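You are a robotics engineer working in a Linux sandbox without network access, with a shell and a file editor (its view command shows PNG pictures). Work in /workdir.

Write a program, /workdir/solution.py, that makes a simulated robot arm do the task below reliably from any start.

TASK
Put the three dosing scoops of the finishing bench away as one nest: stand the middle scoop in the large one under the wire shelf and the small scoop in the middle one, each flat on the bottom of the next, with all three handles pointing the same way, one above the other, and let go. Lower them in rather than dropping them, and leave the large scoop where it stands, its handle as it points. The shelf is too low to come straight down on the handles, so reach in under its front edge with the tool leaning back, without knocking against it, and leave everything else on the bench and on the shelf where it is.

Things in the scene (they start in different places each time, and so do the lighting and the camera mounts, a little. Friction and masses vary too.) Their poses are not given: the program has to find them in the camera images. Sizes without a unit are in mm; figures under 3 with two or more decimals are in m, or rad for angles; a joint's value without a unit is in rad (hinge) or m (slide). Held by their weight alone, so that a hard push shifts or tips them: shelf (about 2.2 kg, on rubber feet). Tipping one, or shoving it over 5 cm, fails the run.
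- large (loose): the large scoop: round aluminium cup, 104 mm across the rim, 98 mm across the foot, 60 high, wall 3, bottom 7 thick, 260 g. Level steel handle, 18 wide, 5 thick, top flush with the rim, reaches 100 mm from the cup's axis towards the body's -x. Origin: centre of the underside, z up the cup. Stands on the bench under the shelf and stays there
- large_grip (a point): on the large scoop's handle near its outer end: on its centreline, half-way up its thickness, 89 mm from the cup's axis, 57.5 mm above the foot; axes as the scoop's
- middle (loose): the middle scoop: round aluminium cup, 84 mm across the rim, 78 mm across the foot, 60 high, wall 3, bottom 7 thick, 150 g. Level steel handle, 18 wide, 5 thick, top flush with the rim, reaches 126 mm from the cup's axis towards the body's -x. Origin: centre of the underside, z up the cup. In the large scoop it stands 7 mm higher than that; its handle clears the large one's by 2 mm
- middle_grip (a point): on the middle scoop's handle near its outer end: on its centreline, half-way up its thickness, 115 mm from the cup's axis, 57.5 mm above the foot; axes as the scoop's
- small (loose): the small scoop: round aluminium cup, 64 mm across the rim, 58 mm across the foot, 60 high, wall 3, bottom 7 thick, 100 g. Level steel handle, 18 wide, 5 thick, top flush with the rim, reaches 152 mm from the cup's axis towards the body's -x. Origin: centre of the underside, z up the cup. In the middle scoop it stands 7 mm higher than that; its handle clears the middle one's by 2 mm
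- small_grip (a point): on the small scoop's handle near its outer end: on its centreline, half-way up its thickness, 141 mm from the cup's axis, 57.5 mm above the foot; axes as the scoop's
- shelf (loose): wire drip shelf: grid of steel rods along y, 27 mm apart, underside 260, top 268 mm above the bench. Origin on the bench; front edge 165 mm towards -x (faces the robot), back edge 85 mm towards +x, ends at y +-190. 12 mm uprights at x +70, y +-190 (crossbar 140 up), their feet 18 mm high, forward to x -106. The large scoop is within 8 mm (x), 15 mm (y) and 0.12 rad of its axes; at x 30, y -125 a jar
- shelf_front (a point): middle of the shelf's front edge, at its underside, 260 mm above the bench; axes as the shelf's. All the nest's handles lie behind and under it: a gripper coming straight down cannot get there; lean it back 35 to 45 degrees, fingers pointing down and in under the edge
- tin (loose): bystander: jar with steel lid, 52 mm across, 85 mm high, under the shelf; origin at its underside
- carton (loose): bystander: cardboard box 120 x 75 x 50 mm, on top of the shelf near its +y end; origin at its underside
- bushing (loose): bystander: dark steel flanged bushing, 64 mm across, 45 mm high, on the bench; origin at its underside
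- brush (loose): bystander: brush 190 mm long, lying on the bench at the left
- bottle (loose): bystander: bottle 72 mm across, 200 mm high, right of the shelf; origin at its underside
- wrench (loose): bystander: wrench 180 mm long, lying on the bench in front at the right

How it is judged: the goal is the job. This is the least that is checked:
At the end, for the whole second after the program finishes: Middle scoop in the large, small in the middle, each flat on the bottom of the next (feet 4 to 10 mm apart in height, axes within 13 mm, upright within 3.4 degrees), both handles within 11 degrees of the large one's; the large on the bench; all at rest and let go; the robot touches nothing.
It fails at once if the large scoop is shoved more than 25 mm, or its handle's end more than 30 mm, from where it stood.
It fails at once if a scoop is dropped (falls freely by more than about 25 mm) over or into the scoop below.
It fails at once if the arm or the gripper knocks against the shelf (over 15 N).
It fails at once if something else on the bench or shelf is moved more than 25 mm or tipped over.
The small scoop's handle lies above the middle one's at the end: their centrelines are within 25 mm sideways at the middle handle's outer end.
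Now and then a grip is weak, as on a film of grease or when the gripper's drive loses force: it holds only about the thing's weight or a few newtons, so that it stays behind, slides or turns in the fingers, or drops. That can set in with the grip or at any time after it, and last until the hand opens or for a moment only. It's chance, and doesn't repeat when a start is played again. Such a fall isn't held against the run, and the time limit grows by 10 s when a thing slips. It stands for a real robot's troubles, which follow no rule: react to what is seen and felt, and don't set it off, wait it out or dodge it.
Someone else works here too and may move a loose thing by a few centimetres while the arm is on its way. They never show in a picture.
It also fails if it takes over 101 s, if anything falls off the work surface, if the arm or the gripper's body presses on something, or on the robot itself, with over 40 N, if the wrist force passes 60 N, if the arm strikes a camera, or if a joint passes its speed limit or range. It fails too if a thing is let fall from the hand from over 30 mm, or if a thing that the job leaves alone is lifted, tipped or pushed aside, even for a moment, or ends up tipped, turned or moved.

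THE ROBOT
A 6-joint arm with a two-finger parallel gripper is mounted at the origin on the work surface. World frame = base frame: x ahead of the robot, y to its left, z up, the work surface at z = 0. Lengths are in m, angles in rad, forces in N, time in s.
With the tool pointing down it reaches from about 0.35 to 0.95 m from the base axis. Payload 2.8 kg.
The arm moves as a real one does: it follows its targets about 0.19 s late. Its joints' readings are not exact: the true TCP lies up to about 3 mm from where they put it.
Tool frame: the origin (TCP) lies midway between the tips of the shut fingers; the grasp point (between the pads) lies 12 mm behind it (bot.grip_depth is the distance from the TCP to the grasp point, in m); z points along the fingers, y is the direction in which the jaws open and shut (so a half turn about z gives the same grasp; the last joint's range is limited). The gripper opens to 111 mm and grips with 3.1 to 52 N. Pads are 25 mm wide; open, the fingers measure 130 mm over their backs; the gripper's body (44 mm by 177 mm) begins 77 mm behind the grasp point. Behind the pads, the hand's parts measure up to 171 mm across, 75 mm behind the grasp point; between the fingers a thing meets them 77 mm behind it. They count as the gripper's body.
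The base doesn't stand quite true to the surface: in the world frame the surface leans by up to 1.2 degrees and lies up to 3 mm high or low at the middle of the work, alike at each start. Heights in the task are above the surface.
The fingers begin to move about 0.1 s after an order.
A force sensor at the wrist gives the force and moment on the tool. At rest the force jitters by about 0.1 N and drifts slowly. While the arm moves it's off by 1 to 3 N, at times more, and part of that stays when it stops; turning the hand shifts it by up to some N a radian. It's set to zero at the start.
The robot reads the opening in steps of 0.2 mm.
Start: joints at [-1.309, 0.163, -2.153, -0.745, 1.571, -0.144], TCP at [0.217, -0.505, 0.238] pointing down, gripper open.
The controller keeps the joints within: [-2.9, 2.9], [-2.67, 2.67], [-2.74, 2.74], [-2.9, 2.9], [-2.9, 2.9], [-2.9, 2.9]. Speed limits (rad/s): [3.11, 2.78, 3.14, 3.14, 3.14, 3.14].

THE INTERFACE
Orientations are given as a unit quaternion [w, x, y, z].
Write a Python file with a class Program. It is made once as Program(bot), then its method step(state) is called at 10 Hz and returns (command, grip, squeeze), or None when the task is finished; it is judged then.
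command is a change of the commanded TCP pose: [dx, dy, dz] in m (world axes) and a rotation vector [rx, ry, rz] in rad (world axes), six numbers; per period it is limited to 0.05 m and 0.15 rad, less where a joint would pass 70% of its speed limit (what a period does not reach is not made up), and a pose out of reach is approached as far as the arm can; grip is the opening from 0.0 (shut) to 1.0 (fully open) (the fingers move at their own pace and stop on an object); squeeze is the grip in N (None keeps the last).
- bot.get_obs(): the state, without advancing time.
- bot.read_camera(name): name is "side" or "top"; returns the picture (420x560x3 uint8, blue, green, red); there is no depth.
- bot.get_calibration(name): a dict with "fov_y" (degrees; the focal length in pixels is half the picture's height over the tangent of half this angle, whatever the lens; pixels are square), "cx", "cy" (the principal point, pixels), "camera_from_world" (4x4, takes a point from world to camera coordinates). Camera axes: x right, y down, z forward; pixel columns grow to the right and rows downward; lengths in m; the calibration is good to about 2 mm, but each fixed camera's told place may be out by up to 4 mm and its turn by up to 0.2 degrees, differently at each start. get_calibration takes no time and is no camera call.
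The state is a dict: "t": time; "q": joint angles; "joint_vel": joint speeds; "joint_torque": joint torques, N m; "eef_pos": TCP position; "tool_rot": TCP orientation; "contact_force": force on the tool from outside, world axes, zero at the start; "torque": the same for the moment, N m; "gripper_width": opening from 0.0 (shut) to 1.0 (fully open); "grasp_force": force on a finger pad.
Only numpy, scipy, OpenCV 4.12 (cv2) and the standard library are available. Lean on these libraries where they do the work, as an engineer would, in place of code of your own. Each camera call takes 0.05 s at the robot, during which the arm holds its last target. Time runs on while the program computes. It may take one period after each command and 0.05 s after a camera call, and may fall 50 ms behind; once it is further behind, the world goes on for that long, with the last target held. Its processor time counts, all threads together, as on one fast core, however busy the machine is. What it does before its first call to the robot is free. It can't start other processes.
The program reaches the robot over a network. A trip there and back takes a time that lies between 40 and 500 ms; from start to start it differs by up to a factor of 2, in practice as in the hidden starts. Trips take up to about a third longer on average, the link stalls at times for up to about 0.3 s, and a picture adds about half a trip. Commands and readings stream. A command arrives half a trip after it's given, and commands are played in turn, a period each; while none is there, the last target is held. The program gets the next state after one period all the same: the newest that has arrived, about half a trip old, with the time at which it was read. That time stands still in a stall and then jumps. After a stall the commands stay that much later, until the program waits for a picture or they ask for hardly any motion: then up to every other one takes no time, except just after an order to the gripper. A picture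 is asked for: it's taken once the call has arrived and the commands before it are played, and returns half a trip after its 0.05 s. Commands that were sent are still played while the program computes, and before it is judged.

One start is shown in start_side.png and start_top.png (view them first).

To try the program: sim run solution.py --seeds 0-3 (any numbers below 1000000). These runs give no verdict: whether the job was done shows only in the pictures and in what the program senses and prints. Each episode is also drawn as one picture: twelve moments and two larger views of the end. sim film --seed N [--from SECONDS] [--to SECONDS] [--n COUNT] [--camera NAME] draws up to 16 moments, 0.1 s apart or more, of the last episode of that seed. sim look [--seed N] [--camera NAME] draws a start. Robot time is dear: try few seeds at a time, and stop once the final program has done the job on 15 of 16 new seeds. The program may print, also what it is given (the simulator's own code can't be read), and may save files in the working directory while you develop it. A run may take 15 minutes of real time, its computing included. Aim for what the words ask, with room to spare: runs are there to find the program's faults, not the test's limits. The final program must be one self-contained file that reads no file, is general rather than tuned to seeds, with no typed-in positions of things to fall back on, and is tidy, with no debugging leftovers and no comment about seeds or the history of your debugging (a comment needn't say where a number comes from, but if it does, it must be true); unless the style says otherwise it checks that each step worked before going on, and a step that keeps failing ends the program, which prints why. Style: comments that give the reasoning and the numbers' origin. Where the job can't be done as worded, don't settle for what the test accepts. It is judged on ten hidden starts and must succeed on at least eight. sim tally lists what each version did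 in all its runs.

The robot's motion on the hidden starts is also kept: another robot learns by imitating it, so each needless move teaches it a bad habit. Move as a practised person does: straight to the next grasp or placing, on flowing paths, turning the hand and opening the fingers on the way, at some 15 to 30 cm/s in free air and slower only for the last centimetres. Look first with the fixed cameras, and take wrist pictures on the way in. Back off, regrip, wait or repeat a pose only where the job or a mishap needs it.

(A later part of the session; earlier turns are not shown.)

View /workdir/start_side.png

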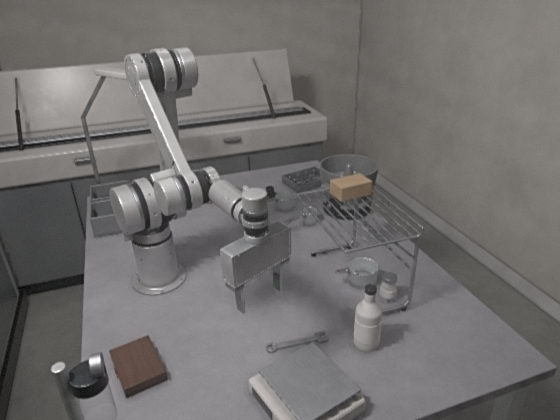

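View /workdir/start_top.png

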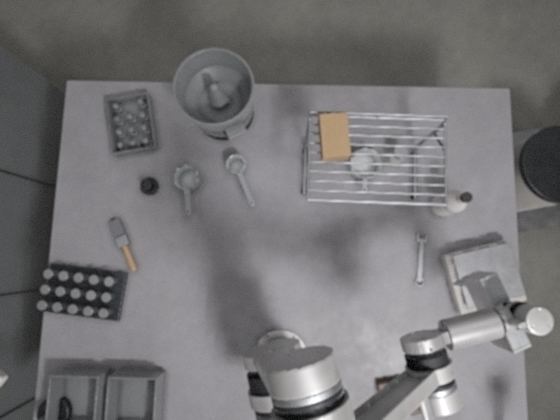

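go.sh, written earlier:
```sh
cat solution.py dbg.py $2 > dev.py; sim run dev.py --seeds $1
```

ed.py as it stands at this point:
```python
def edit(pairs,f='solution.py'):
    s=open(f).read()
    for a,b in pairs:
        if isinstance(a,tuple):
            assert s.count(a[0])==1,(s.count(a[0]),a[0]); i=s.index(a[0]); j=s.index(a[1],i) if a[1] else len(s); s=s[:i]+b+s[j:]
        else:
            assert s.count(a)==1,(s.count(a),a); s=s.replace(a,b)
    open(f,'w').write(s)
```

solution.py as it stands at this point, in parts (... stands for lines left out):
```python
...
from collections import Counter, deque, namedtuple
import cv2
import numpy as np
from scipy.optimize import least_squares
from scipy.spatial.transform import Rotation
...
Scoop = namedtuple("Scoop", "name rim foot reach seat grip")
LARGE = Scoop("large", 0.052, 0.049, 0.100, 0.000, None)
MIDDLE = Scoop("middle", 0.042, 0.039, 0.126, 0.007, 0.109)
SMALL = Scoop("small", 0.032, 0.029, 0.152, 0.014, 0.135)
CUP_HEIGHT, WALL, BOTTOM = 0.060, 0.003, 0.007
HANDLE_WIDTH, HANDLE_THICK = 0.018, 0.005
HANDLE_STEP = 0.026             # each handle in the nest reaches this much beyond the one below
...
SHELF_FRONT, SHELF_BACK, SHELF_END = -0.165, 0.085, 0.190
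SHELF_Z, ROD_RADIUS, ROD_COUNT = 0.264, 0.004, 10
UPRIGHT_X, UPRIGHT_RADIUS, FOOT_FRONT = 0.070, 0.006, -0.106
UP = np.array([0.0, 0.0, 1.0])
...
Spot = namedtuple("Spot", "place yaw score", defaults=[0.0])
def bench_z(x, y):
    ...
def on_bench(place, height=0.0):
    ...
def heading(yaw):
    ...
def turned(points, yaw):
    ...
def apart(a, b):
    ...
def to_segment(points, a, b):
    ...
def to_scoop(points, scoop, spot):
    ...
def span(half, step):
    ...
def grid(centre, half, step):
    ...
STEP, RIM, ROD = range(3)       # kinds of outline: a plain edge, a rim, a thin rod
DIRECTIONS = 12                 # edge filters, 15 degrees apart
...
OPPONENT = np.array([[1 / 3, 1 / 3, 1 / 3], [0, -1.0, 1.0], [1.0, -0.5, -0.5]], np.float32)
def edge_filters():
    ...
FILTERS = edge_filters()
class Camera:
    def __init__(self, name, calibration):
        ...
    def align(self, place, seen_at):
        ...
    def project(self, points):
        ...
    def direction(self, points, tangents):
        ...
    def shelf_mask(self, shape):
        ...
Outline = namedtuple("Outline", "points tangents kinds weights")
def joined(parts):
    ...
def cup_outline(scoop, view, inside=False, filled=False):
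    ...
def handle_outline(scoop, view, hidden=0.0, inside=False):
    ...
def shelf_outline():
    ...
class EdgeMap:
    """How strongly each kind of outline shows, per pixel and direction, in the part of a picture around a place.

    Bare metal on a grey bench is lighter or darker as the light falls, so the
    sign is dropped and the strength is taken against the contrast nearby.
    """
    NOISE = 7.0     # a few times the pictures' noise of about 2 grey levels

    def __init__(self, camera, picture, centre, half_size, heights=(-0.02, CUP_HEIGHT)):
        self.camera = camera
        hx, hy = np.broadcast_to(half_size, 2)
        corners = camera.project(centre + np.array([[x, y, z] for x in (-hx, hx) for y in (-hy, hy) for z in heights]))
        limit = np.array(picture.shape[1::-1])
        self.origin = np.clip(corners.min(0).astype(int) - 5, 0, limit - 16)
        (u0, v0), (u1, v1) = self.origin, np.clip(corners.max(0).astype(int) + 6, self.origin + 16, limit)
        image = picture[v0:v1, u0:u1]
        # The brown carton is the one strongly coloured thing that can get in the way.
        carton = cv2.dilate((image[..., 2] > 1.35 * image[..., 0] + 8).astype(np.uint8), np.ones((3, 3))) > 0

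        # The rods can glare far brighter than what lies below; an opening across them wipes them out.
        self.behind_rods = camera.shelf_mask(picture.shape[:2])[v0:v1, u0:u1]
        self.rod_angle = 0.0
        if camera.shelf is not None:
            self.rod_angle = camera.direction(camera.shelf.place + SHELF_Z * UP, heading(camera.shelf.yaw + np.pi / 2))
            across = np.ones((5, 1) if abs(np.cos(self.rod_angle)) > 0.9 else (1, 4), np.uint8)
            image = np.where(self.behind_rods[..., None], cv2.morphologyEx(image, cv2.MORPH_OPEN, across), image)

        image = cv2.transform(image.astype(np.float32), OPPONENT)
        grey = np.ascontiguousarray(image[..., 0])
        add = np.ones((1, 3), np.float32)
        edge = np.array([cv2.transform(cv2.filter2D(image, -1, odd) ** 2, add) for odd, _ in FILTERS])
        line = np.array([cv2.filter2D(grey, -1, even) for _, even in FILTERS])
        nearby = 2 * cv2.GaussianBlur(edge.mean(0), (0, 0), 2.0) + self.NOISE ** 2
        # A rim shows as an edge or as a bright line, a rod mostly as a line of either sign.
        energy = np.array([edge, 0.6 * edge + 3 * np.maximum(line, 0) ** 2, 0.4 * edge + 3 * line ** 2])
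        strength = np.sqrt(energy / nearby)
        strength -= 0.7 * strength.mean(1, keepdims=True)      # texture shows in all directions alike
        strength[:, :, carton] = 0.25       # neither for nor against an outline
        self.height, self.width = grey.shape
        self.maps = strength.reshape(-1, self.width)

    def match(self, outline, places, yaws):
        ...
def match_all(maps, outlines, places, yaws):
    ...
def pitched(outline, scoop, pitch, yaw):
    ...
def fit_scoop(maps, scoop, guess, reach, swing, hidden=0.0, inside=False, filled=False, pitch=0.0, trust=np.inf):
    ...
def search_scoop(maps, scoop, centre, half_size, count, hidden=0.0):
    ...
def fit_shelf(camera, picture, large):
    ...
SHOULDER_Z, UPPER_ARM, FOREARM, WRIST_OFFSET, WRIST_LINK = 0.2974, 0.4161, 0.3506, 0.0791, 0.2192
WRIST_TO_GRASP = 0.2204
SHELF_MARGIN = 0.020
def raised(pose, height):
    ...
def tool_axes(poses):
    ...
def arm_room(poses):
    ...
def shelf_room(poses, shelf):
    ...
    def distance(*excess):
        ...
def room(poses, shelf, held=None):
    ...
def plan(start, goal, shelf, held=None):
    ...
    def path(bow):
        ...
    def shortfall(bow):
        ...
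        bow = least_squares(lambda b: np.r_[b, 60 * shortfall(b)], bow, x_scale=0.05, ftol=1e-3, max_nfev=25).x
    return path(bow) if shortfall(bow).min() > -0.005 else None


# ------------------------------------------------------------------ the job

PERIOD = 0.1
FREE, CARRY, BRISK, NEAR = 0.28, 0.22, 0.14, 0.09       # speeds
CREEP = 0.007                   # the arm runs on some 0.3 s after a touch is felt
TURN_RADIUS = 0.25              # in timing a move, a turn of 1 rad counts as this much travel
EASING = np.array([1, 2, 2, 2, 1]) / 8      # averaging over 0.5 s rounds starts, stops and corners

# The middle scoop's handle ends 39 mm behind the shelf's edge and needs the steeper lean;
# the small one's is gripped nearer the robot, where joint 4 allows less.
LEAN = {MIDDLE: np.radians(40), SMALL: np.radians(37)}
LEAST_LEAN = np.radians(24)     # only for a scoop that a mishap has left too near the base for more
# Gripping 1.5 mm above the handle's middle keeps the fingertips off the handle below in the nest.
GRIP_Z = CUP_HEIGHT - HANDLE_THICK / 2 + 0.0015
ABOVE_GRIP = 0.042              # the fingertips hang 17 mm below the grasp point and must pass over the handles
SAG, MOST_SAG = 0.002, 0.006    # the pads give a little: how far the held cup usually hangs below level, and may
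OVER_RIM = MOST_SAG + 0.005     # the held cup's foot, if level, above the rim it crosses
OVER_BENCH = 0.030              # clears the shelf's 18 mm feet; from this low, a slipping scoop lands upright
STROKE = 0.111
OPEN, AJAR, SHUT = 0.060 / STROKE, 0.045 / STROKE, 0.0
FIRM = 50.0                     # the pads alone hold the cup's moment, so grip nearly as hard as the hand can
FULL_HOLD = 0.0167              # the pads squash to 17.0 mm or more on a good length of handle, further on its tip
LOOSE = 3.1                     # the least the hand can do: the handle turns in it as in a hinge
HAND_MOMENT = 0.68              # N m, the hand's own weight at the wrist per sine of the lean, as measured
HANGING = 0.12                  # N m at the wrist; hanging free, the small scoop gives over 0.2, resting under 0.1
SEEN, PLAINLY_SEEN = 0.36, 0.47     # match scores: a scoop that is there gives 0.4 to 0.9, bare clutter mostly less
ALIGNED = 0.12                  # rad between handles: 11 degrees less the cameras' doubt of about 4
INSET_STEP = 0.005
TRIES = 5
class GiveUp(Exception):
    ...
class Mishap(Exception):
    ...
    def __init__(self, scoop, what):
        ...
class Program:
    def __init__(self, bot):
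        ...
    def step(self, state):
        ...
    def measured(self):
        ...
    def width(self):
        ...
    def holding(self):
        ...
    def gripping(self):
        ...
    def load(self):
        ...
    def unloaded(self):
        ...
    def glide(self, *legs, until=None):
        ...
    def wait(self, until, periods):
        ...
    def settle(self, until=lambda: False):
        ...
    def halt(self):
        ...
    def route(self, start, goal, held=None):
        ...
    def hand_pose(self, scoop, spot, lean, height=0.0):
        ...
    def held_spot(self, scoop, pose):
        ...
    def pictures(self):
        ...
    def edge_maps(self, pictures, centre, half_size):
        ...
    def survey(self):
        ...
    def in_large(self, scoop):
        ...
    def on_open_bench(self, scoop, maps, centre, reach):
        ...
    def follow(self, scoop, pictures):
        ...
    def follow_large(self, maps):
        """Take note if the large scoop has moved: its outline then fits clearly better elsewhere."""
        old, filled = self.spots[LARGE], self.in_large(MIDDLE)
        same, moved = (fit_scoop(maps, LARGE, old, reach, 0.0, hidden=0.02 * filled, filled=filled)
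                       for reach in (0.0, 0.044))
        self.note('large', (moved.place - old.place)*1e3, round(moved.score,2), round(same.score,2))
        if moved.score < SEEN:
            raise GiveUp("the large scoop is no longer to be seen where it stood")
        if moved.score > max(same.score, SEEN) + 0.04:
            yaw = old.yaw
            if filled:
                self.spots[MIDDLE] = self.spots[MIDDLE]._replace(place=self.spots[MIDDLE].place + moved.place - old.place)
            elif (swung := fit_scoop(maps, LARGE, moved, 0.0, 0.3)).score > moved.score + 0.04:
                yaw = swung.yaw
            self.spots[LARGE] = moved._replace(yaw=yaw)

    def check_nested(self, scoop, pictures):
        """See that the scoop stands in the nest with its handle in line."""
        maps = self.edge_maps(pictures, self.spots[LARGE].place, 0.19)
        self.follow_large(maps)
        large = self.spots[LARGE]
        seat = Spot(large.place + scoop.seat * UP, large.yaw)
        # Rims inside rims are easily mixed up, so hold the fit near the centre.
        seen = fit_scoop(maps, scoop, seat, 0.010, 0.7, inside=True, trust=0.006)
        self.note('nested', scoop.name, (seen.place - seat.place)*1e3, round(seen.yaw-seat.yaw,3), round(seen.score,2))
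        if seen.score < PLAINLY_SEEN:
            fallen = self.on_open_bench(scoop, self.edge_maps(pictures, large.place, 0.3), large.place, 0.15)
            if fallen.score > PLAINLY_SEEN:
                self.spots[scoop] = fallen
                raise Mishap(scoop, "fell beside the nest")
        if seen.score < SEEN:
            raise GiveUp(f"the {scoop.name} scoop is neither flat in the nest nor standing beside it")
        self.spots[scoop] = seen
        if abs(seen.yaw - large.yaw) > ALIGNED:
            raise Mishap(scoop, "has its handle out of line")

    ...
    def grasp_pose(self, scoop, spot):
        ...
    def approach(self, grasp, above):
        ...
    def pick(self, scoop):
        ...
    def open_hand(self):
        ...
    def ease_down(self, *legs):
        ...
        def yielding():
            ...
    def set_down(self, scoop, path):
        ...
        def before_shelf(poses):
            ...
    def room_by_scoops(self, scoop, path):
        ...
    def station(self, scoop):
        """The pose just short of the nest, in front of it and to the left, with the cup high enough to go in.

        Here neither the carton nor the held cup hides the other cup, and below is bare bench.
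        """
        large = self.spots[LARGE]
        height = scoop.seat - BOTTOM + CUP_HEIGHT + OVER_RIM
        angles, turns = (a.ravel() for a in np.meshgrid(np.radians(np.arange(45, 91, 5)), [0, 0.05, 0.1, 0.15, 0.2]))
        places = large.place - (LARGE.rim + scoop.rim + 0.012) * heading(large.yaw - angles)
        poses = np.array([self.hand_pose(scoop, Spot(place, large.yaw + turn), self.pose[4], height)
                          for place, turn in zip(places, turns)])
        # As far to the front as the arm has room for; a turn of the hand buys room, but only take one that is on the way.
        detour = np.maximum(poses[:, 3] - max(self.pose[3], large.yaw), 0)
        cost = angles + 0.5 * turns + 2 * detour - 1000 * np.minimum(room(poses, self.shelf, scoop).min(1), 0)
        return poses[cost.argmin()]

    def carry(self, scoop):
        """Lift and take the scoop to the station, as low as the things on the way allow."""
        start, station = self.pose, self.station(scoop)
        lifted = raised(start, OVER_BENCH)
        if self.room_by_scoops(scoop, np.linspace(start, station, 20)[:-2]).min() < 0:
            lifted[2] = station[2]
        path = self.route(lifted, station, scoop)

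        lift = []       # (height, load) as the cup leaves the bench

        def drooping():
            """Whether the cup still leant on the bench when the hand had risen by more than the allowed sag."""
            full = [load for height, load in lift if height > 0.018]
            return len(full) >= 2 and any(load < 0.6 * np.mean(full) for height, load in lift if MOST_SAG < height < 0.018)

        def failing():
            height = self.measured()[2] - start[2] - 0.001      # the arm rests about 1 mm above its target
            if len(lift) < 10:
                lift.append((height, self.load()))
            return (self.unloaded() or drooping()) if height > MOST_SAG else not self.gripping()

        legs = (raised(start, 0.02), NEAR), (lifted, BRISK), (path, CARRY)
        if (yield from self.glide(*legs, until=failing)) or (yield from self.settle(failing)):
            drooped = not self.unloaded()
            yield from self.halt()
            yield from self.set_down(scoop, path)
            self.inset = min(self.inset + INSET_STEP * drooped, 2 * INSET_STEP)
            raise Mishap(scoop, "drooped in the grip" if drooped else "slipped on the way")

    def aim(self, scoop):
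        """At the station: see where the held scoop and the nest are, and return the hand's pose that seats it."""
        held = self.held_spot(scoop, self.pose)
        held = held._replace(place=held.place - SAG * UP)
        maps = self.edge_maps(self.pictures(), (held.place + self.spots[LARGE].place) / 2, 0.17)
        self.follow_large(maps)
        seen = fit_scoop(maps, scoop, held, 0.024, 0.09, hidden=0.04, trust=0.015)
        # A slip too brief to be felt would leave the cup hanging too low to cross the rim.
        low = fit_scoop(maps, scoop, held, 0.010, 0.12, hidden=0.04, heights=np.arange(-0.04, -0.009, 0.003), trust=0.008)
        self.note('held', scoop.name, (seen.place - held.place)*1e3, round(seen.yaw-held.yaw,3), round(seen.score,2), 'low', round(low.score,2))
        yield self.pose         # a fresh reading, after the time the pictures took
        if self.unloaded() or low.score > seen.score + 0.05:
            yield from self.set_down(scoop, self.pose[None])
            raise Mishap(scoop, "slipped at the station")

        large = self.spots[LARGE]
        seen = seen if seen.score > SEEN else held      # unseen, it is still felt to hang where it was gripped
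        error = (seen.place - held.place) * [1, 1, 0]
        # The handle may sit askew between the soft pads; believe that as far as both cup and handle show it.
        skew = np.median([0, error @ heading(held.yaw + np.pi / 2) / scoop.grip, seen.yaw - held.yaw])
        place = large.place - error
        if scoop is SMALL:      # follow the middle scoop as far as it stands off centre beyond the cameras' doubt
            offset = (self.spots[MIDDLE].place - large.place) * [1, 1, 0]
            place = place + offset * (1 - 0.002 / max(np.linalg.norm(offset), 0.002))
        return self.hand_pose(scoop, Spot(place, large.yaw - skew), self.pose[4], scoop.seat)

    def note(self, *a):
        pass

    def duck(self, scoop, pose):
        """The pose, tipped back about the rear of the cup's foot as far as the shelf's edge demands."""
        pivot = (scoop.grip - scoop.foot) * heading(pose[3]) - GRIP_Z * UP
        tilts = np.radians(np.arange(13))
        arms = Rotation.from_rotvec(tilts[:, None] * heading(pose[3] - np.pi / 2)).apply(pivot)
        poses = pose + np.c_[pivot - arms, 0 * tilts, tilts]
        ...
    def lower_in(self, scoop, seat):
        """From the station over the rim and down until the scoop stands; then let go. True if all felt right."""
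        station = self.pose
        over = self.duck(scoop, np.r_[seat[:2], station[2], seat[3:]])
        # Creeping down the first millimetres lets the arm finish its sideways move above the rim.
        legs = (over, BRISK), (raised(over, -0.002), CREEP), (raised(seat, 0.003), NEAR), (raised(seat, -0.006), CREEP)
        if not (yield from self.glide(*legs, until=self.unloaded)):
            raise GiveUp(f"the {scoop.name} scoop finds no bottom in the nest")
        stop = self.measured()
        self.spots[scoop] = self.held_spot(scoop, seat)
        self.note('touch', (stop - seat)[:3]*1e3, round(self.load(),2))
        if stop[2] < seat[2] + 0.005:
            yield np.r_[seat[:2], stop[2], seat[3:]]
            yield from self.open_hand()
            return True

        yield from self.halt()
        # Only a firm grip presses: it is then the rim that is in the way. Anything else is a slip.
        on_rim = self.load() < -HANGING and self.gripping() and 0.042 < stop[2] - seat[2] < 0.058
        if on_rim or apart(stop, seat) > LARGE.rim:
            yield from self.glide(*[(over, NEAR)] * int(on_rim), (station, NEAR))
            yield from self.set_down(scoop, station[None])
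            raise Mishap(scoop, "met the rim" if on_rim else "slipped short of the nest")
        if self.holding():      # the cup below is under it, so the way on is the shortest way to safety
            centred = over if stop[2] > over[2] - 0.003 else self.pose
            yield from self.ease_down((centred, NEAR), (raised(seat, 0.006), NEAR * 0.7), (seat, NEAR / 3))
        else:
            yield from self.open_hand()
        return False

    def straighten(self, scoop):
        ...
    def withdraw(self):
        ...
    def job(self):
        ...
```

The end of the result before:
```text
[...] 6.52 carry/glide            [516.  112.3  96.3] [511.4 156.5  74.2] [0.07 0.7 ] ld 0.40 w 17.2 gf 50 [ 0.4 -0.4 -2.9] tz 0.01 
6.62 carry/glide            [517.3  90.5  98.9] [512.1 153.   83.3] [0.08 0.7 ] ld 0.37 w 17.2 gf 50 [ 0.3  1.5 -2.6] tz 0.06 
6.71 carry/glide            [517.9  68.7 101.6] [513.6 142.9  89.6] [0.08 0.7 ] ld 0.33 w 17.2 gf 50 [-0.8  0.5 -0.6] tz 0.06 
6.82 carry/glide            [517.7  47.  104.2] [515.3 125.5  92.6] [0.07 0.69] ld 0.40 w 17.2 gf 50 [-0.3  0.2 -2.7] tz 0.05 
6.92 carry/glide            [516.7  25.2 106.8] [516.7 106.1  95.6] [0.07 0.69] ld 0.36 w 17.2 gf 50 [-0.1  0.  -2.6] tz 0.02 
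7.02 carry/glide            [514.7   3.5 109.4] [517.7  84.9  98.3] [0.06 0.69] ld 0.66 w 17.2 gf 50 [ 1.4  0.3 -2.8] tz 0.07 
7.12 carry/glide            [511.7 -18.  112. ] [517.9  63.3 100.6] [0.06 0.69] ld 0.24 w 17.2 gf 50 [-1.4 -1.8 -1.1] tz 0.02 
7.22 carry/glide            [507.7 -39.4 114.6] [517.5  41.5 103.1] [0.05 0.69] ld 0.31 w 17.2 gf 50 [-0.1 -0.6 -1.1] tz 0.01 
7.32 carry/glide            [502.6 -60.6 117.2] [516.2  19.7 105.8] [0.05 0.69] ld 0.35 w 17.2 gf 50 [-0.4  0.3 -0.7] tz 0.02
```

```bash
cd /workdir; python3 - <<'E'
from ed import edit
import re
edit([
(("SAG, MOST_SAG = ","OVER_BENCH ="),
'''MOST_SAG = 0.006                # the pads give a little: the held cup may hang this far below level
OVER_RIM = MOST_SAG + 0.006     # the held cup's foot, if level, above the rim it crosses
PITCHES = np.radians([1, 3, 5, 8, 12, 17, 23])      # of the held scoop; a sound grip gives the first two
'''),
(("        held = held._replace(place=held.place - SAG","        large = self.spots[LARGE]\n        seen = seen if"),
'''        maps = self.edge_maps(self.pictures(), (held.place + self.spots[LARGE].place) / 2, 0.17)
        self.follow_large(maps)
        # A slip too brief to be felt leaves the cup hanging too low to cross the rim, so fit its pitch too.
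        fits = [fit_scoop(maps, scoop, held, 0.016, 0.06, hidden=0.04, pitch=pitch, trust=0.012) for pitch in PITCHES]
        best = np.argmax([fit.score - 0.25 * pitch for fit, pitch in zip(fits, PITCHES)])
        # Unseen, it is taken to be where it was gripped: it is still felt to hang.
        seen, pitch = (fits[best], PITCHES[best]) if fits[best].score > SEEN else (held, PITCHES[0])
        self.note('held', scoop.name, (seen.place - held.place)*1e3, round(seen.yaw-held.yaw,3), np.round([f.score for f in fits],2), round(np.degrees(pitch)))
        yield self.pose         # a fresh reading, after the time the pictures took
        if self.unloaded() or pitch > PITCHES[1]:
            yield from self.set_down(scoop, self.pose[None])
            raise Mishap(scoop, "has turned in the fingers")

'''),
("        seen = seen if seen.score > SEEN else held      # unseen, it is still felt to hang where it was gripped\n",""),
("Spot(place, large.yaw - skew), self.pose[4], scoop.seat)","Spot(place, large.yaw - skew), self.pose[4] + pitch - PITCHES[0], scoop.seat)"),
("heights=(-0.02, CUP_HEIGHT)","heights=(-0.02, CUP_HEIGHT + 0.04)"),
("        if moved.score < SEEN:\n            raise GiveUp(\"the large scoop is no","        if moved.score < 0.75 * SEEN:       # filled and in the hand's shadow, it can be faint\n            raise GiveUp(\"the large scoop is no"),
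("moved.score > max(same.score, SEEN) + 0.04:","moved.score > max(same.score + 0.04, PLAINLY_SEEN):"),
(("        station = self.pose\n        over =","        if self.holding():      # the cup below"),
'''        station, load, twist = self.pose, self.load(), self.state["torque"][2]
        over = self.duck(scoop, np.r_[seat[:2], station[2], seat[3:]])

        def bumped():
            """Whether the cup is jolted or pushed sideways on its way across; the move itself gives under 0.08 N m."""
            return apart(self.measured(), seat) > LARGE.rim and (
                abs(self.state["torque"][2] - twist) > 0.14 or self.load() - load > 0.18)

        # Creeping down the first millimetres lets the arm finish its sideways move above the rim.
        legs = (over, ACROSS), (raised(over, -0.002), CREEP), (raised(seat, 0.003), NEAR), (raised(seat, -0.006), CREEP)
        if not (yield from self.glide(*legs, until=lambda: self.unloaded() or bumped())):
            raise GiveUp(f"the {scoop.name} scoop finds no bottom in the nest")
        stop = self.measured()
        self.spots[scoop] = self.held_spot(scoop, seat)
        self.note('touch', (stop - seat)[:3]*1e3, round(self.load(),2))
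        if stop[2] < seat[2] + 0.005:
            yield np.r_[seat[:2], stop[2], seat[3:]]
            yield from self.open_hand()
            return True

        yield from self.halt()
        # Only a firm grip presses: then it is the rim that is in the way, 53 mm above the seat. Else it has slipped.
        on_rim = self.load() < -HANGING and self.gripping() and 0.042 < stop[2] - seat[2] < 0.058
        if on_rim or apart(stop, seat) > LARGE.rim:
            yield from self.glide(([over, station] if on_rim else station, NEAR))
            yield from self.set_down(scoop, station[None])
            raise Mishap(scoop, "met the rim" if on_rim else "slipped short of the nest")
'''),
("FREE, CARRY, BRISK, NEAR = 0.28, 0.22, 0.14, 0.09       # speeds","FREE, CARRY, BRISK, ACROSS, NEAR = 0.28, 0.22, 0.14, 0.12, 0.09     # speeds, m/s"),
])
# the diagnostic lines live only in the development copy
import shutil; shutil.copy('solution.py','work.py')
E
cat > strip.py <<'E'
import re
s=open('work.py').read()
s=s.replace("    def note(self, *a):\n        pass\n\n","");s=re.sub(r" *self\.note\(.*\n","",s)
open('solution.py','w').write(s)
E
sed -i "s/f='solution.py'/f='work.py'/" ed.py; sed -i 's/cat solution.py/cat work.py/' go.sh; python3 strip.py; sed -n '/^# -* the job/,$p' solution.py; bash go.sh 12-19 | grep -v drawn
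```

```text
# ------------------------------------------------------------------ the job

PERIOD = 0.1
FREE, CARRY, BRISK, ACROSS, NEAR = 0.28, 0.22, 0.14, 0.12, 0.09     # speeds, m/s
CREEP = 0.007                   # the arm runs on some 0.3 s after a touch is felt
TURN_RADIUS = 0.25              # in timing a move, a turn of 1 rad counts as this much travel
EASING = np.array([1, 2, 2, 2, 1]) / 8      # averaging over 0.5 s rounds starts, stops and corners

# The middle scoop's handle ends 39 mm behind the shelf's edge and needs the steeper lean;
# the small one's is gripped nearer the robot, where joint 4 allows less.
LEAN = {MIDDLE: np.radians(40), SMALL: np.radians(37)}
LEAST_LEAN = np.radians(24)     # only for a scoop that a mishap has left too near the base for more
# Gripping 1.5 mm above the handle's middle keeps the fingertips off the handle below in the nest.
GRIP_Z = CUP_HEIGHT - HANDLE_THICK / 2 + 0.0015
ABOVE_GRIP = 0.042              # the fingertips hang 17 mm below the grasp point and must pass over the handles
MOST_SAG = 0.006                # the pads give a little: the held cup may hang this far below level
OVER_RIM = MOST_SAG + 0.006     # the held cup's foot, if level, above the rim it crosses
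PITCHES = np.radians([1, 3, 5, 8, 12, 17, 23])      # of the held scoop; a sound grip gives the first two
OVER_BENCH = 0.030              # clears the shelf's 18 mm feet; from this low, a slipping scoop lands upright
STROKE = 0.111
OPEN, AJAR, SHUT = 0.060 / STROKE, 0.045 / STROKE, 0.0
FIRM = 50.0                     # the pads alone hold the cup's moment, so grip nearly as hard as the hand can
FULL_HOLD = 0.0167              # the pads squash to 17.0 mm or more on a good length of handle, further on its tip
LOOSE = 3.1                     # the least the hand can do: the handle turns in it as in a hinge
HAND_MOMENT = 0.68              # N m, the hand's own weight at the wrist per sine of the lean, as measured
HANGING = 0.12                  # N m at the wrist; hanging free, the small scoop gives over 0.2, resting under 0.1
SEEN, PLAINLY_SEEN = 0.36, 0.47     # match scores: a scoop that is there gives 0.4 to 0.9, bare clutter mostly less
ALIGNED = 0.12                  # rad between handles: 11 degrees less the cameras' doubt of about 4
INSET_STEP = 0.005
TRIES = 5


class GiveUp(Exception):
    """The job cannot go on."""


class Mishap(Exception):
    """A try at this scoop has failed and the hand is empty; another try may work."""

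    def __init__(self, scoop, what):
        super().__init__(f"the {scoop.name} scoop {what}")
        self.scoop = scoop


class Program:
    def __init__(self, bot):
        self.bot = bot
        self.state = bot.get_obs()
        self.cameras = [Camera(name, bot.get_calibration(name)) for name in ("top", "side")]
        self.tcp = np.array(self.state["eef_pos"], float)       # the commanded TCP and its turn
        self.turn = Rotation.from_quat(self.state["tool_rot"], scalar_first=True)
        self.pose = self.measured()                             # the commanded hand pose
        self.opening, self.squeeze = 1.0, FIRM
        self.moments = deque([0.0], maxlen=4)
        self.tare = 0.0
        self.inset = 0.0        # how much further in than planned the handles have proved to need gripping
        self.spots = {}         # where each scoop stands, as last seen
        self.shelf = None
        self.steps = self.job()

    def step(self, state):
        fresh = state["t"] > self.state["t"]
        self.state = state
        if fresh:
            yaw, lean = self.measured()[3:]
            self.moments.append(np.dot(state["torque"], heading(yaw + np.pi / 2)) - HAND_MOMENT * np.sin(lean))
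        try:
            self.pose = np.array(next(self.steps))
        except StopIteration:
            return None
        except GiveUp as reason:
            print("Giving up:", reason)
            return None
        axes = tool_axes(self.pose)
        tcp, turn = self.pose[:3] + self.bot.grip_depth * axes[2], Rotation.from_matrix(np.column_stack(axes))
        command = np.r_[tcp - self.tcp, (turn * self.turn.inv()).as_rotvec()]
        self.tcp, self.turn = tcp, turn
        return command, self.opening, self.squeeze

    # ---- feeling

    def measured(self):
        x, y, z = Rotation.from_quat(self.state["tool_rot"], scalar_first=True).as_matrix().T
        grasp = self.state["eef_pos"] - self.bot.grip_depth * z
        return np.r_[grasp, np.arctan2(y[0], -y[1]), np.arctan2(x[2], -z[2])]

    def width(self):
        return self.state["gripper_width"] * STROKE

    def holding(self):
        return abs(self.width() - HANDLE_WIDTH) < 0.004

    def gripping(self):
        return self.holding() and self.state["grasp_force"] > FIRM / 3

    def load(self):
        """The scoop's moment about the jaws' axis. It hardly changes with the arm's motion, unlike the force."""
        return self.moments[-1] - self.tare

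    def unloaded(self):
        """Whether the scoop has left the fingers or rests on something. A jerk alone dips one reading a little."""
        loads = np.array(self.moments)[-2:] - self.tare
        return loads[-1] < 0.6 * HANGING or loads.max() < HANGING or not self.gripping()

    # ---- moving

    def glide(self, *legs, until=None):
        """Flow through legs of (pose or poses, speed). Stops short, and returns True, when `until` comes true."""
        if not legs:
            return False
        poses, times = [self.pose], [0.0]
        for waypoints, speed in legs:
            for pose in np.atleast_2d(waypoints):
                length = np.linalg.norm((pose - poses[-1]) * [1, 1, 1, TURN_RADIUS, TURN_RADIUS])
                poses.append(pose)
                times.append(times[-1] + length / speed)
        clock = PERIOD * np.arange(2 - len(EASING), np.ceil(times[-1] / PERIOD) + len(EASING))
        track = [np.convolve(np.interp(clock, times, column), EASING, "valid") for column in np.transpose(poses)]
        for pose in np.transpose(track):
            yield pose
            if until is not None and until():
                return True
        return False

    def wait(self, until, periods):
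        for _ in range(periods):
            if until():
                return True
            yield self.pose
        return until()

    def settle(self, until=lambda: False):
        """Wait for the arm to catch up with its target; returns `until`, which also ends the wait."""
        yield from self.wait(lambda: until() or np.linalg.norm((self.measured() - self.pose)[:3]) < 0.002, 10)
        return until()

    def halt(self):
        """Stop where the arm is: its target has run ahead by the lag, so take that back."""
        here = self.measured()
        yield from np.linspace(self.pose, here, 2 + int(np.linalg.norm((here - self.pose)[:3]) / 0.04))[1:]

    def route(self, start, goal, held=None):
        path = plan(start, goal, self.shelf, held)
        if path is None:
            raise GiveUp("no path keeps clear of the shelf within the arm's reach")
        return path

    def hand_pose(self, scoop, spot, lean, height=0.0):
        """The hand's pose when it holds the scoop level, `height` above this spot."""
        return np.r_[spot.place - scoop.grip * heading(spot.yaw) + (GRIP_Z + height) * UP, spot.yaw, lean]

    def held_spot(self, scoop, pose):
        """Where the scoop is when the hand, at this pose, holds it level."""
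        return Spot(pose[:3] + scoop.grip * heading(pose[3]) - GRIP_Z * UP, pose[3])

    # ---- looking

    def pictures(self):
        return [self.bot.read_camera(camera.name) for camera in self.cameras]

    def edge_maps(self, pictures, centre, half_size):
        return [EdgeMap(camera, picture, centre, half_size) for camera, picture in zip(self.cameras, pictures)]

    def survey(self):
        """Find the three scoops and the shelf anywhere in the arm's reach, and make the two cameras agree."""
        top, side = self.cameras
        top_picture, side_picture = self.pictures()
        centre, area = on_bench([0.62, 0.0]), np.array([0.14, 0.46])

        # The side camera sees the large scoop below the shelf, the top camera only through it.
        side_edges = EdgeMap(side, side_picture, centre, area + 0.1)
        from_side = search_scoop([side_edges], LARGE, centre, area, 5)[0]
        if from_side.score < SEEN:
            raise GiveUp("the large scoop is not to be seen")
        side.shelf = top.shelf = shelf = fit_shelf(side, side_picture, from_side)
        if shelf.score < SEEN:
            raise GiveUp("the shelf is not to be seen over the large scoop")
        edges = EdgeMap(top, top_picture, centre, area + [0.15, 0.1])
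        from_side = fit_scoop([side_edges], LARGE, from_side._replace(yaw=shelf.yaw), 0.004, 0.12)
        from_top = fit_scoop([edges], LARGE, from_side._replace(yaw=shelf.yaw), 0.02, 0.12)

        # Across the side camera's view the two are about equally good; along it (y) the top one is better.
        shift = (from_top.place - from_side.place) * [0.45, 0.8, 0]
        place = on_bench(from_side.place + shift)
        top.align(place, from_top.place)
        side.align(place, from_side.place)
        side.shelf = top.shelf = self.shelf = shelf._replace(place=shelf.place + shift)
        # Its handle is short and faint: take its direction from both pictures, within 0.12 rad of the shelf's.
        large = fit_scoop([edges, side_edges], LARGE, Spot(place, shelf.yaw), 0.0, 0.12)._replace(place=place)

        # One scoop's outline half fits the other, so take the best pair of different things.
        middles, smalls = (search_scoop([edges], scoop, centre, area, 8) for scoop in (MIDDLE, SMALL))
        pairs = [(m, s) for m in middles for s in smalls if apart(m.place, s.place) > 0.06
                 and min(apart(m.place, large.place), apart(s.place, large.place)) > 0.06]
        middle, small = max(pairs, key=lambda pair: pair[0].score + pair[1].score, default=[Spot(centre, 0.0)] * 2)
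        if min(middle.score, small.score) < SEEN:
            raise GiveUp("the middle and the small scoop are not both to be seen")
        self.spots = {LARGE: large, MIDDLE: middle, SMALL: small}

    def in_large(self, scoop):
        return apart(self.spots[scoop].place, self.spots[LARGE].place) < LARGE.rim - scoop.rim + 0.010

    def on_open_bench(self, scoop, maps, centre, reach):
        """The best pose of the scoop around this place that is clear of the other scoops."""
        fits = search_scoop(maps, scoop, centre, reach, 5, hidden=0.03)
        return next((fit for fit in fits if all(
            apart(fit.place, spot.place) > scoop.rim + other.foot - 0.01
            for other, spot in self.spots.items() if other is not scoop)), Spot(centre, 0.0))

    def follow(self, scoop, pictures):
        """Look for a scoop on the bench at its last spot and around it; the elbow above hides the handle's end."""
        old = self.spots[scoop]
        reach = 0.06 if old.score else 0.11     # someone may move it a few centimetres; a fall may take it farther
        maps = self.edge_maps(pictures, old.place, reach + scoop.reach)
        here = fit_scoop(maps, scoop, old, 0.012, 0.06, hidden=0.03, trust=0.01)
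        new = self.on_open_bench(scoop, maps, old.place, reach)
        if new.score < here.score + 0.04:
            new = here
        if new.score < SEEN:
            raise GiveUp(f"the {scoop.name} scoop is not to be seen standing on the bench")
        # An earlier view without the arm in it was the clearer one: keep it unless the scoop has moved.
        if old.score and apart(new.place, old.place) < 0.008 and abs(new.yaw - old.yaw) < 0.12:
            return
        # Away from the shelf the top camera alone is the more exact.
        clear = apart(new.place, self.shelf.place) > SHELF_END + 0.1
        self.spots[scoop] = fit_scoop(maps[:1], scoop, new, 0.006, 0.06, hidden=0.02) if clear else new

    def follow_large(self, maps):
        """Take note if the large scoop has moved: its outline then fits clearly better elsewhere."""
        old, filled = self.spots[LARGE], self.in_large(MIDDLE)
        same, moved = (fit_scoop(maps, LARGE, old, reach, 0.0, hidden=0.02 * filled, filled=filled)
                       for reach in (0.0, 0.044))
        if moved.score < 0.75 * SEEN:       # filled and in the hand's shadow, it can be faint
            raise GiveUp("the large scoop is no longer to be seen where it stood")
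        if moved.score > max(same.score + 0.04, PLAINLY_SEEN):
            yaw = old.yaw
            if filled:
                self.spots[MIDDLE] = self.spots[MIDDLE]._replace(place=self.spots[MIDDLE].place + moved.place - old.place)
            elif (swung := fit_scoop(maps, LARGE, moved, 0.0, 0.3)).score > moved.score + 0.04:
                yaw = swung.yaw
            self.spots[LARGE] = moved._replace(yaw=yaw)

    def check_nested(self, scoop, pictures):
        """See that the scoop stands in the nest with its handle in line."""
        maps = self.edge_maps(pictures, self.spots[LARGE].place, 0.19)
        self.follow_large(maps)
        large = self.spots[LARGE]
        seat = Spot(large.place + scoop.seat * UP, large.yaw)
        # Rims inside rims are easily mixed up, so hold the fit near the centre.
        seen = fit_scoop(maps, scoop, seat, 0.010, 0.7, inside=True, trust=0.006)
        if seen.score < PLAINLY_SEEN:
            fallen = self.on_open_bench(scoop, self.edge_maps(pictures, large.place, 0.3), large.place, 0.15)
            if fallen.score > PLAINLY_SEEN:
                self.spots[scoop] = fallen
                raise Mishap(scoop, "fell beside the nest")
        if seen.score < SEEN:
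            raise GiveUp(f"the {scoop.name} scoop is neither flat in the nest nor standing beside it")
        self.spots[scoop] = seen
        if abs(seen.yaw - large.yaw) > ALIGNED:
            raise Mishap(scoop, "has its handle out of line")

    # ---- the steps

    def grasp_pose(self, scoop, spot):
        """The grasp, with as much of the wanted lean as the arm has room for there, and the pose above it."""
        leans = np.arange(LEAN[scoop], LEAST_LEAN, -np.radians(1))
        poses = np.array([[self.hand_pose(scoop, spot, lean, h) for h in (0, ABOVE_GRIP)] for lean in leans])
        # At rest, and for this one pose, part of the margins may be spent.
        least = room(poses.reshape(-1, 5), self.shelf) + [0.004, 0.004, 0, 0.008]
        least = np.minimum(least.reshape(len(leans), -1).min(1), 0)
        if least.max() < -0.004:
            raise GiveUp(f"the {scoop.name} scoop's handle is out of reach for a leaning tool")
        return poses[least.argmax()]

    def approach(self, grasp, above):
        """Bring the open hand over the handle, unless it is there or astride the handle already."""
        if apart(self.pose, grasp) < 0.012 and abs(self.pose[3] - grasp[3]) < 0.15:
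            return []
        start = raised(self.pose, max(0, above[2] - self.pose[2]))
< truncated lines 280-382 >
...:
                lift.append((height, self.load()))
            return (self.unloaded() or drooping()) if height > MOST_SAG else not self.gripping()

        legs = (raised(start, 0.02), NEAR), (lifted, BRISK), (path, CARRY)
        if (yield from self.glide(*legs, until=failing)) or (yield from self.settle(failing)):
            drooped = not self.unloaded()
            yield from self.halt()
            yield from self.set_down(scoop, path)
            self.inset = min(self.inset + INSET_STEP * drooped, 2 * INSET_STEP)
            raise Mishap(scoop, "drooped in the grip" if drooped else "slipped on the way")

    def aim(self, scoop):
        """At the station: see where the held scoop and the nest are, and return the hand's pose that seats it."""
        held = self.held_spot(scoop, self.pose)
        maps = self.edge_maps(self.pictures(), (held.place + self.spots[LARGE].place) / 2, 0.17)
        self.follow_large(maps)
        # A slip too brief to be felt leaves the cup hanging too low to cross the rim, so fit its pitch too.
        fits = [fit_scoop(maps, scoop, held, 0.016, 0.06, hidden=0.04, pitch=pitch, trust=0.012) for pitch in PITCHES]
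        best = np.argmax([fit.score - 0.25 * pitch for fit, pitch in zip(fits, PITCHES)])
        # Unseen, it is taken to be where it was gripped: it is still felt to hang.
        seen, pitch = (fits[best], PITCHES[best]) if fits[best].score > SEEN else (held, PITCHES[0])
        yield self.pose         # a fresh reading, after the time the pictures took
        if self.unloaded() or pitch > PITCHES[1]:
            yield from self.set_down(scoop, self.pose[None])
            raise Mishap(scoop, "has turned in the fingers")

        large = self.spots[LARGE]
        error = (seen.place - held.place) * [1, 1, 0]
        # The handle may sit askew between the soft pads; believe that as far as both cup and handle show it.
        skew = np.median([0, error @ heading(held.yaw + np.pi / 2) / scoop.grip, seen.yaw - held.yaw])
        place = large.place - error
        if scoop is SMALL:      # follow the middle scoop as far as it stands off centre beyond the cameras' doubt
            offset = (self.spots[MIDDLE].place - large.place) * [1, 1, 0]
            place = place + offset * (1 - 0.002 / max(np.linalg.norm(offset), 0.002))
        return self.hand_pose(scoop, Spot(place, large.yaw - skew), self.pose[4] + pitch - PITCHES[0], scoop.seat)

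    def duck(self, scoop, pose):
        """The pose, tipped back about the rear of the cup's foot as far as the shelf's edge demands."""
        pivot = (scoop.grip - scoop.foot) * heading(pose[3]) - GRIP_Z * UP
        tilts = np.radians(np.arange(13))
        arms = Rotation.from_rotvec(tilts[:, None] * heading(pose[3] - np.pi / 2)).apply(pivot)
        poses = pose + np.c_[pivot - arms, 0 * tilts, tilts]
        clear = shelf_room(poses, self.shelf) > 0
        if not clear.any():
            raise GiveUp("the large scoop stands too far under the shelf")
        return poses[clear.argmax()]

    def lower_in(self, scoop, seat):
        """From the station over the rim and down until the scoop stands; then let go. True if all felt right."""
        station, load, twist = self.pose, self.load(), self.state["torque"][2]
        over = self.duck(scoop, np.r_[seat[:2], station[2], seat[3:]])

        def bumped():
            """Whether the cup is jolted or pushed sideways on its way across; the move itself gives under 0.08 N m."""
            return apart(self.measured(), seat) > LARGE.rim and (
                abs(self.state["torque"][2] - twist) > 0.14 or self.load() - load > 0.18)

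        # Creeping down the first millimetres lets the arm finish its sideways move above the rim.
        legs = (over, ACROSS), (raised(over, -0.002), CREEP), (raised(seat, 0.003), NEAR), (raised(seat, -0.006), CREEP)
        if not (yield from self.glide(*legs, until=lambda: self.unloaded() or bumped())):
            raise GiveUp(f"the {scoop.name} scoop finds no bottom in the nest")
        stop = self.measured()
        self.spots[scoop] = self.held_spot(scoop, seat)
        if stop[2] < seat[2] + 0.005:
            yield np.r_[seat[:2], stop[2], seat[3:]]
            yield from self.open_hand()
            return True

        yield from self.halt()
        # Only a firm grip presses: then it is the rim that is in the way, 53 mm above the seat. Else it has slipped.
        on_rim = self.load() < -HANGING and self.gripping() and 0.042 < stop[2] - seat[2] < 0.058
        if on_rim or apart(stop, seat) > LARGE.rim:
            yield from self.glide(([over, station] if on_rim else station, NEAR))
            yield from self.set_down(scoop, station[None])
            raise Mishap(scoop, "met the rim" if on_rim else "slipped short of the nest")
        if self.holding():      # the cup below is under it, so the way on is the shortest way to safety
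            centred = over if stop[2] > over[2] - 0.003 else self.pose
            yield from self.ease_down((centred, NEAR), (raised(seat, 0.006), NEAR * 0.7), (seat, NEAR / 3))
        else:
            yield from self.open_hand()
        return False

    def straighten(self, scoop):
        """Turn a scoop that stands in the nest about its own axis, just off the bottom, until its handle is in line."""
        spot = self.held_spot(scoop, self.pose)._replace(yaw=self.spots[LARGE].yaw)
        seat = self.hand_pose(scoop, spot, self.pose[4])
        yield from self.ease_down(([raised(self.pose, MOST_SAG), raised(seat, MOST_SAG)], NEAR / 2), (seat, NEAR / 4))

    def withdraw(self):
        """Back out along the fingers, from under the shelf's edge."""
        yield from self.glide((self.pose - np.r_[0.055 * tool_axes(self.pose)[2], 0, 0], BRISK))

    def job(self):
        self.survey()
        scoop, failures = MIDDLE, Counter()
        while True:
            try:
                yield from self.pick(scoop)
                if self.in_large(scoop):
                    yield from self.straighten(scoop)
                    felt_right = False
                else:
                    yield from self.carry(scoop)
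                    seat = yield from self.aim(scoop)
                    felt_right = yield from self.lower_in(scoop, seat)
                # If the middle scoop felt right, the pictures before the next grasp serve to confirm it.
                if scoop is SMALL or not felt_right:
                    yield from self.withdraw()
                    self.check_nested(scoop, self.pictures())
                if scoop is SMALL:
                    print("The scoops are nested.")
                    return
                scoop = SMALL
            except Mishap as mishap:
                scoop = mishap.scoop
                failures[scoop] += 1
                if failures[scoop] == TRIES:
                    raise GiveUp(f"{mishap}, on its try number {TRIES}")
                print(f"Trying again: {mishap}.")
seed 12: ran (26.57 s, 0.23 s of it while the program computed)
  peaks (forces smoothed over 0.04 s; joint_speed as a share of its limit): {'wrist_N': 2.91, 'joint_speed': 0.35}
  printed:
    /workdir/logs/431.pkl
    4.1 again middle [0. 0. 0.] 0.6 [0. 0. 0.] 0.012 0.6
    8.6 large [0.5    0.5    0.0108] 0.69 0.69
    8.6 held middle [4.     1.5    0.0735] -0.008 [0.48 0.46 0.4  0.33 0.31 0.35 0.37] 1
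    12.0 touch [ 0.2311 -0.5341  0.5172] 0.02
    15.2 large [-1.     0.5   -0.014] 0.61 0.61
    15.2 nested middle [-0.5    -1.5    -0.0157] -0.008 0.63
    15.2 again small [ 0.     -0.5    -0.0025] 0.66 [ 0.     -0.5    -0.0025] -0.008 0.66
    20.2 large [-1.     0.5   -0.014] 0.6 0.6
    20.2 held small [3.5    0.5    0.0603] 0.022 [0.48 0.47 0.4  0.34 0.33 0.3  0.36] 1
    23.5 touch [ 0.2938 -0.4615  0.6849] 0.02
    24.8 large [-1.      1.     -0.0115] 0.6 0.6
    24.8 nested small [-2.     -0.5    -0.0355] -0.008 0.62
    The scoops are nested.
seed 13: ran (28.24 s, 0.24 s of it while the program computed)
  peaks (forces smoothed over 0.04 s; joint_speed as a share of its limit): {'wrist_N': 5.37, 'joint_speed': 0.37}; upsets: ['middle was moved 32 mm at 3.9 s']
  printed:
    /workdir/logs/777.pkl
    4.6 again middle [-11.5    -14.      -0.2597] 0.37 [-17.5    -27.      -0.4237] -0.013 0.83
    10.4 large [ 0.     -0.5    -0.0025] 0.58 0.58
    10.4 held middle [-1.      0.     -0.0165] -0.075 [0.67 0.61 0.51 0.41 0.38 0.38 0.4 ] 1
    13.9 touch [ 0.2384 -0.584  -0.0747] -0.14
    16.5 large [-0.5    -0.5    -0.0108] 0.5 0.5
    16.5 nested middle [3.    0.5   0.052] -0.015 0.64
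    16.5 again small [ 0.     -0.5    -0.0025] 0.73 [ 0.    -1.    -0.005] -0.03 0.73
    21.2 large [-1.    -1.5   -0.024] 0.47 0.47
    21.2 held small [-0.5     1.     -0.0033] -0.038 [0.61 0.53 0.45 0.39 0.46 0.41 0.34] 1
    24.9 touch [ 0.2165 -0.5599 -0.4863] -0.09
    26.3 large [-0.5    -0.5    -0.0108] 0.44 0.44
    26.3 nested small [ 2.5    -0.5     0.0388] -0.015 0.67
    The scoops are nested.
seed 14: ran (27.41 s, 0.28 s of it while the program computed)
  peaks (forces smoothed over 0.04 s; joint_speed as a share of its limit): {'wrist_N': 3.45, 'joint_speed': 0.4}
  printed:
    /workdir/logs/839.pkl
    4.6 again middle [-1.     0.5   -0.014] 0.73 [-1.     0.5   -0.014] 0.01 0.73
    10.3 large [0.5    0.     0.0083] 0.67 0.67
    10.3 held middle [0.5    0.5    0.0108] -0.03 [0.65 0.62 0.52 0.4  0.37 0.4  0.37] 1
    13.7 touch [ 0.2593 -0.5933 -0.1252] -0.1
    16.4 large [-1.5    -1.     -0.0298] 0.61 0.61
    16.4 nested middle [2.5    0.5    0.0438] -0.022 0.6
    16.4 again small [-0.5    -0.5    -0.0108] 0.7 [-0.5    -0.5    -0.0108] 0.0 0.7
    21.1 large [-1.     -1.     -0.0215] 0.59 0.59
    21.1 held small [-0.5     2.      0.0017] -0.008 [0.65 0.57 0.44 0.4  0.5  0.42 0.37] 1
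    24.4 touch [ 0.2164 -0.5706 -0.0411] 0.04
    25.6 large [-0.5    -1.     -0.0132] 0.61 0.61
    25.6 nested small [ 2.5    -1.5     0.0338] -0.022 0.62
    The scoops are nested.
seed 15: ran (26.97 s, 0.31 s of it while the program computed)
  peaks (forces smoothed over 0.04 s; joint_speed as a share of its limit): {'wrist_N': 5.18, 'joint_speed': 0.39}
  printed:
    /workdir/logs/724.pkl
    4.7 again middle [-0.5    -0.5    -0.0108] 0.62 [-0.5    -0.5    -0.0108] 0.005 0.62
    10.2 large [0. 0. 0.] 0.6 0.6
    10.2 held middle [ 1.    -0.5    0.014] -0.038 [0.43 0.42 0.36 0.36 0.43 0.33 0.35] 1
    13.4 touch [ 0.1776 -0.4316  0.3588] -0.05
    16.1 large [-2.     0.    -0.033] 0.48 0.48
    16.1 nested middle [2.5    0.     0.0413] -0.015 0.57
    16.1 again small [ 0.     -0.5    -0.0025] 0.54 [ 0.     -0.5    -0.0025] 0.008 0.54
    20.6 large [-1.5     0.     -0.0247] 0.53 0.53
    20.6 held small [3.    1.5   0.057] 0.008 [0.56 0.5  0.41 0.38 0.44 0.41 0.35] 1
    23.9 touch [ 0.2209 -0.5341 -0.0979] 0.02
    25.2 large [-2.5     0.     -0.0412] 0.52 0.52
    25.2 nested small [ 1.5    -1.      0.0198] -0.008 0.54
    The scoops are nested.
seed 16: ran (27.7 s, 0.25 s of it while the program computed)
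  peaks (forces smoothed over 0.04 s; joint_speed as a share of its limit): {'wrist_N': 5.68, 'joint_speed': 0.24}; upsets: ['middle was moved 20 mm at 3.7 s']
  printed:
    /workdir/logs/617.pkl
    4.5 again middle [14.     -4.5     0.2085] 0.49 [17.5    -4.5     0.2663] 0.168 0.64
    10.5 large [-0.5    -0.5    -0.0108] 0.55 0.55
    10.5 held middle [3.    1.5   0.057] 0.045 [0.49 0.5  0.47 0.42 0.35 0.33 0.33] 3
    14.1 touch [ 0.2083 -0.5757 -2.3305] -0.24
    16.7 large [-0.5    -2.5    -0.0207] 0.51 0.5
    16.7 nested middle [ 2.     -2.5     0.0205] 0.022 0.71
    16.7 again small [ 0.5    -0.5     0.0058] 0.72 [ 0.5    -0.5     0.0058] -0.015 0.72
    21.5 large [-0.5    -2.5    -0.0207] 0.5 0.49
    21.5 held small [1.5    0.5    0.0273] 0.03 [0.57 0.49 0.36 0.44 0.39 0.37 0.32] 1
    24.8 touch [ 0.2099 -0.5026 -0.342 ] -0.03
    26.0 large [ 0.     -2.5    -0.0125] 0.51 0.5
    26.0 nested small [ 2.5    -1.5     0.0338] 0.03 0.73
    The scoops are nested.
seed 17: ran (27.28 s, 0.26 s of it while the program computed)
  peaks (forces smoothed over 0.04 s; joint_speed as a share of its limit): {'wrist_N': 2.33, 'joint_speed': 0.29}
  printed:
    /workdir/logs/080.pkl
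    4.1 again middle [-1.    -0.5   -0.019] 0.58 [-1.      0.     -0.0165] -0.25 0.62
    8.8 large [ 1.    -0.5    0.014] 0.53 0.53
    8.8 held middle [-0.5     0.     -0.0083] -0.008 [0.63 0.6  0.51 0.39 0.29 0.31 0.32] 1
    12.2 touch [ 0.2879 -0.5768  0.711 ] 0.06
    15.3 large [-0.5    -1.     -0.0132] 0.57 0.57
    15.3 nested middle [1.     1.     0.0215] -0.008 0.57
    15.3 again small [0.    1.    0.005] 0.65 [0.    1.    0.005] 0.015 0.65
    20.9 large [ 0.    -1.    -0.005] 0.53 0.53
    20.9 held small [2.     2.5    0.0455] 0.008 [0.61 0.59 0.46 0.38 0.36 0.38 0.29] 1
    24.2 touch [ 0.239  -0.6011  0.2492] 0.06
    25.5 large [ 0.    -1.    -0.005] 0.57 0.57
    25.5 nested small [-1.    -1.5   -0.024] -0.022 0.61
    The scoops are nested.
seed 18: ran (28.1 s, 0.19 s of it while the program computed)
  peaks (forces smoothed over 0.04 s; joint_speed as a share of its limit): {'wrist_N': 5.49, 'joint_speed': 0.3}; upsets: ['middle was moved 35 mm at 3.8 s']
  printed:
    /workdir/logs/078.pkl
    4.1 again middle [8.5    8.     0.1803] 0.22 [30.5    15.5     0.5808] -0.013 0.57
    9.3 large [ 0.     -0.5    -0.0025] 0.52 0.52
    9.3 held middle [0.5    4.     0.0282] 0.015 [0.53 0.49 0.39 0.35 0.31 0.27 0.32] 1
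    12.9 touch [ 0.2457 -0.5403  0.0838] -0.14
    16.2 large [-1.5    -1.5    -0.0322] 0.54 0.54
    16.2 nested middle [0. 0. 0.] -0.008 0.54
    16.2 again small [-1.    -0.5   -0.019] 0.6 [-1.     -1.     -0.0215] -0.035 0.6
    21.5 large [-1.    -1.5   -0.024] 0.47 0.47
    21.5 held small [2.5    3.5    0.0587] 0.008 [0.53 0.49 0.42 0.35 0.37 0.4  0.35] 1
    25.0 touch [ 0.2952 -0.4355 -0.3478] -0.08
    26.3 large [-1.5    -2.     -0.0347] 0.51 0.51
    26.3 nested small [-0.5    -1.5    -0.0157] -0.022 0.53
    The scoops are nested.
seed 19: ran (26.12 s, 0.25 s of it while the program computed)
  peaks (forces smoothed over 0.04 s; joint_speed as a share of its limit): {'wrist_N': 4.43, 'joint_speed': 0.32}
  printed:
    /workdir/logs/114.pkl
    4.1 again middle [-0.5    -0.5    -0.0108] 0.53 [-0.5    -0.5    -0.0108] -0.02 0.53
    8.5 large [0. 0. 0.] 0.72 0.72
    8.5 held middle [2.5    3.5    0.0587] -0.008 [0.59 0.54 0.44 0.35 0.33 0.39 0.35] 1
    11.8 touch [ 0.2896 -0.6117  0.588 ] -0.04
    14.8 large [-2.     -0.5    -0.0355] 0.49 0.49
    14.8 nested middle [0. 0. 0.] -0.008 0.74
    14.8 again small [0. 0. 0.] 0.59 [0. 0. 0.] 0.0 0.59
    19.8 large [-2.     0.    -0.033] 0.61 0.61
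    19.8 held small [5.   5.5  0.11] 0.03 [0.57 0.47 0.41 0.39 0.38 0.35 0.35] 1
    23.1 touch [ 0.3315 -0.4156  0.189 ] 0.01
    24.3 large [-2.     -0.5    -0.0355] 0.51 0.51
    24.3 nested small [-2.     -1.5    -0.0405] -0.03 0.67
    The scoops are nested.
8 run
```

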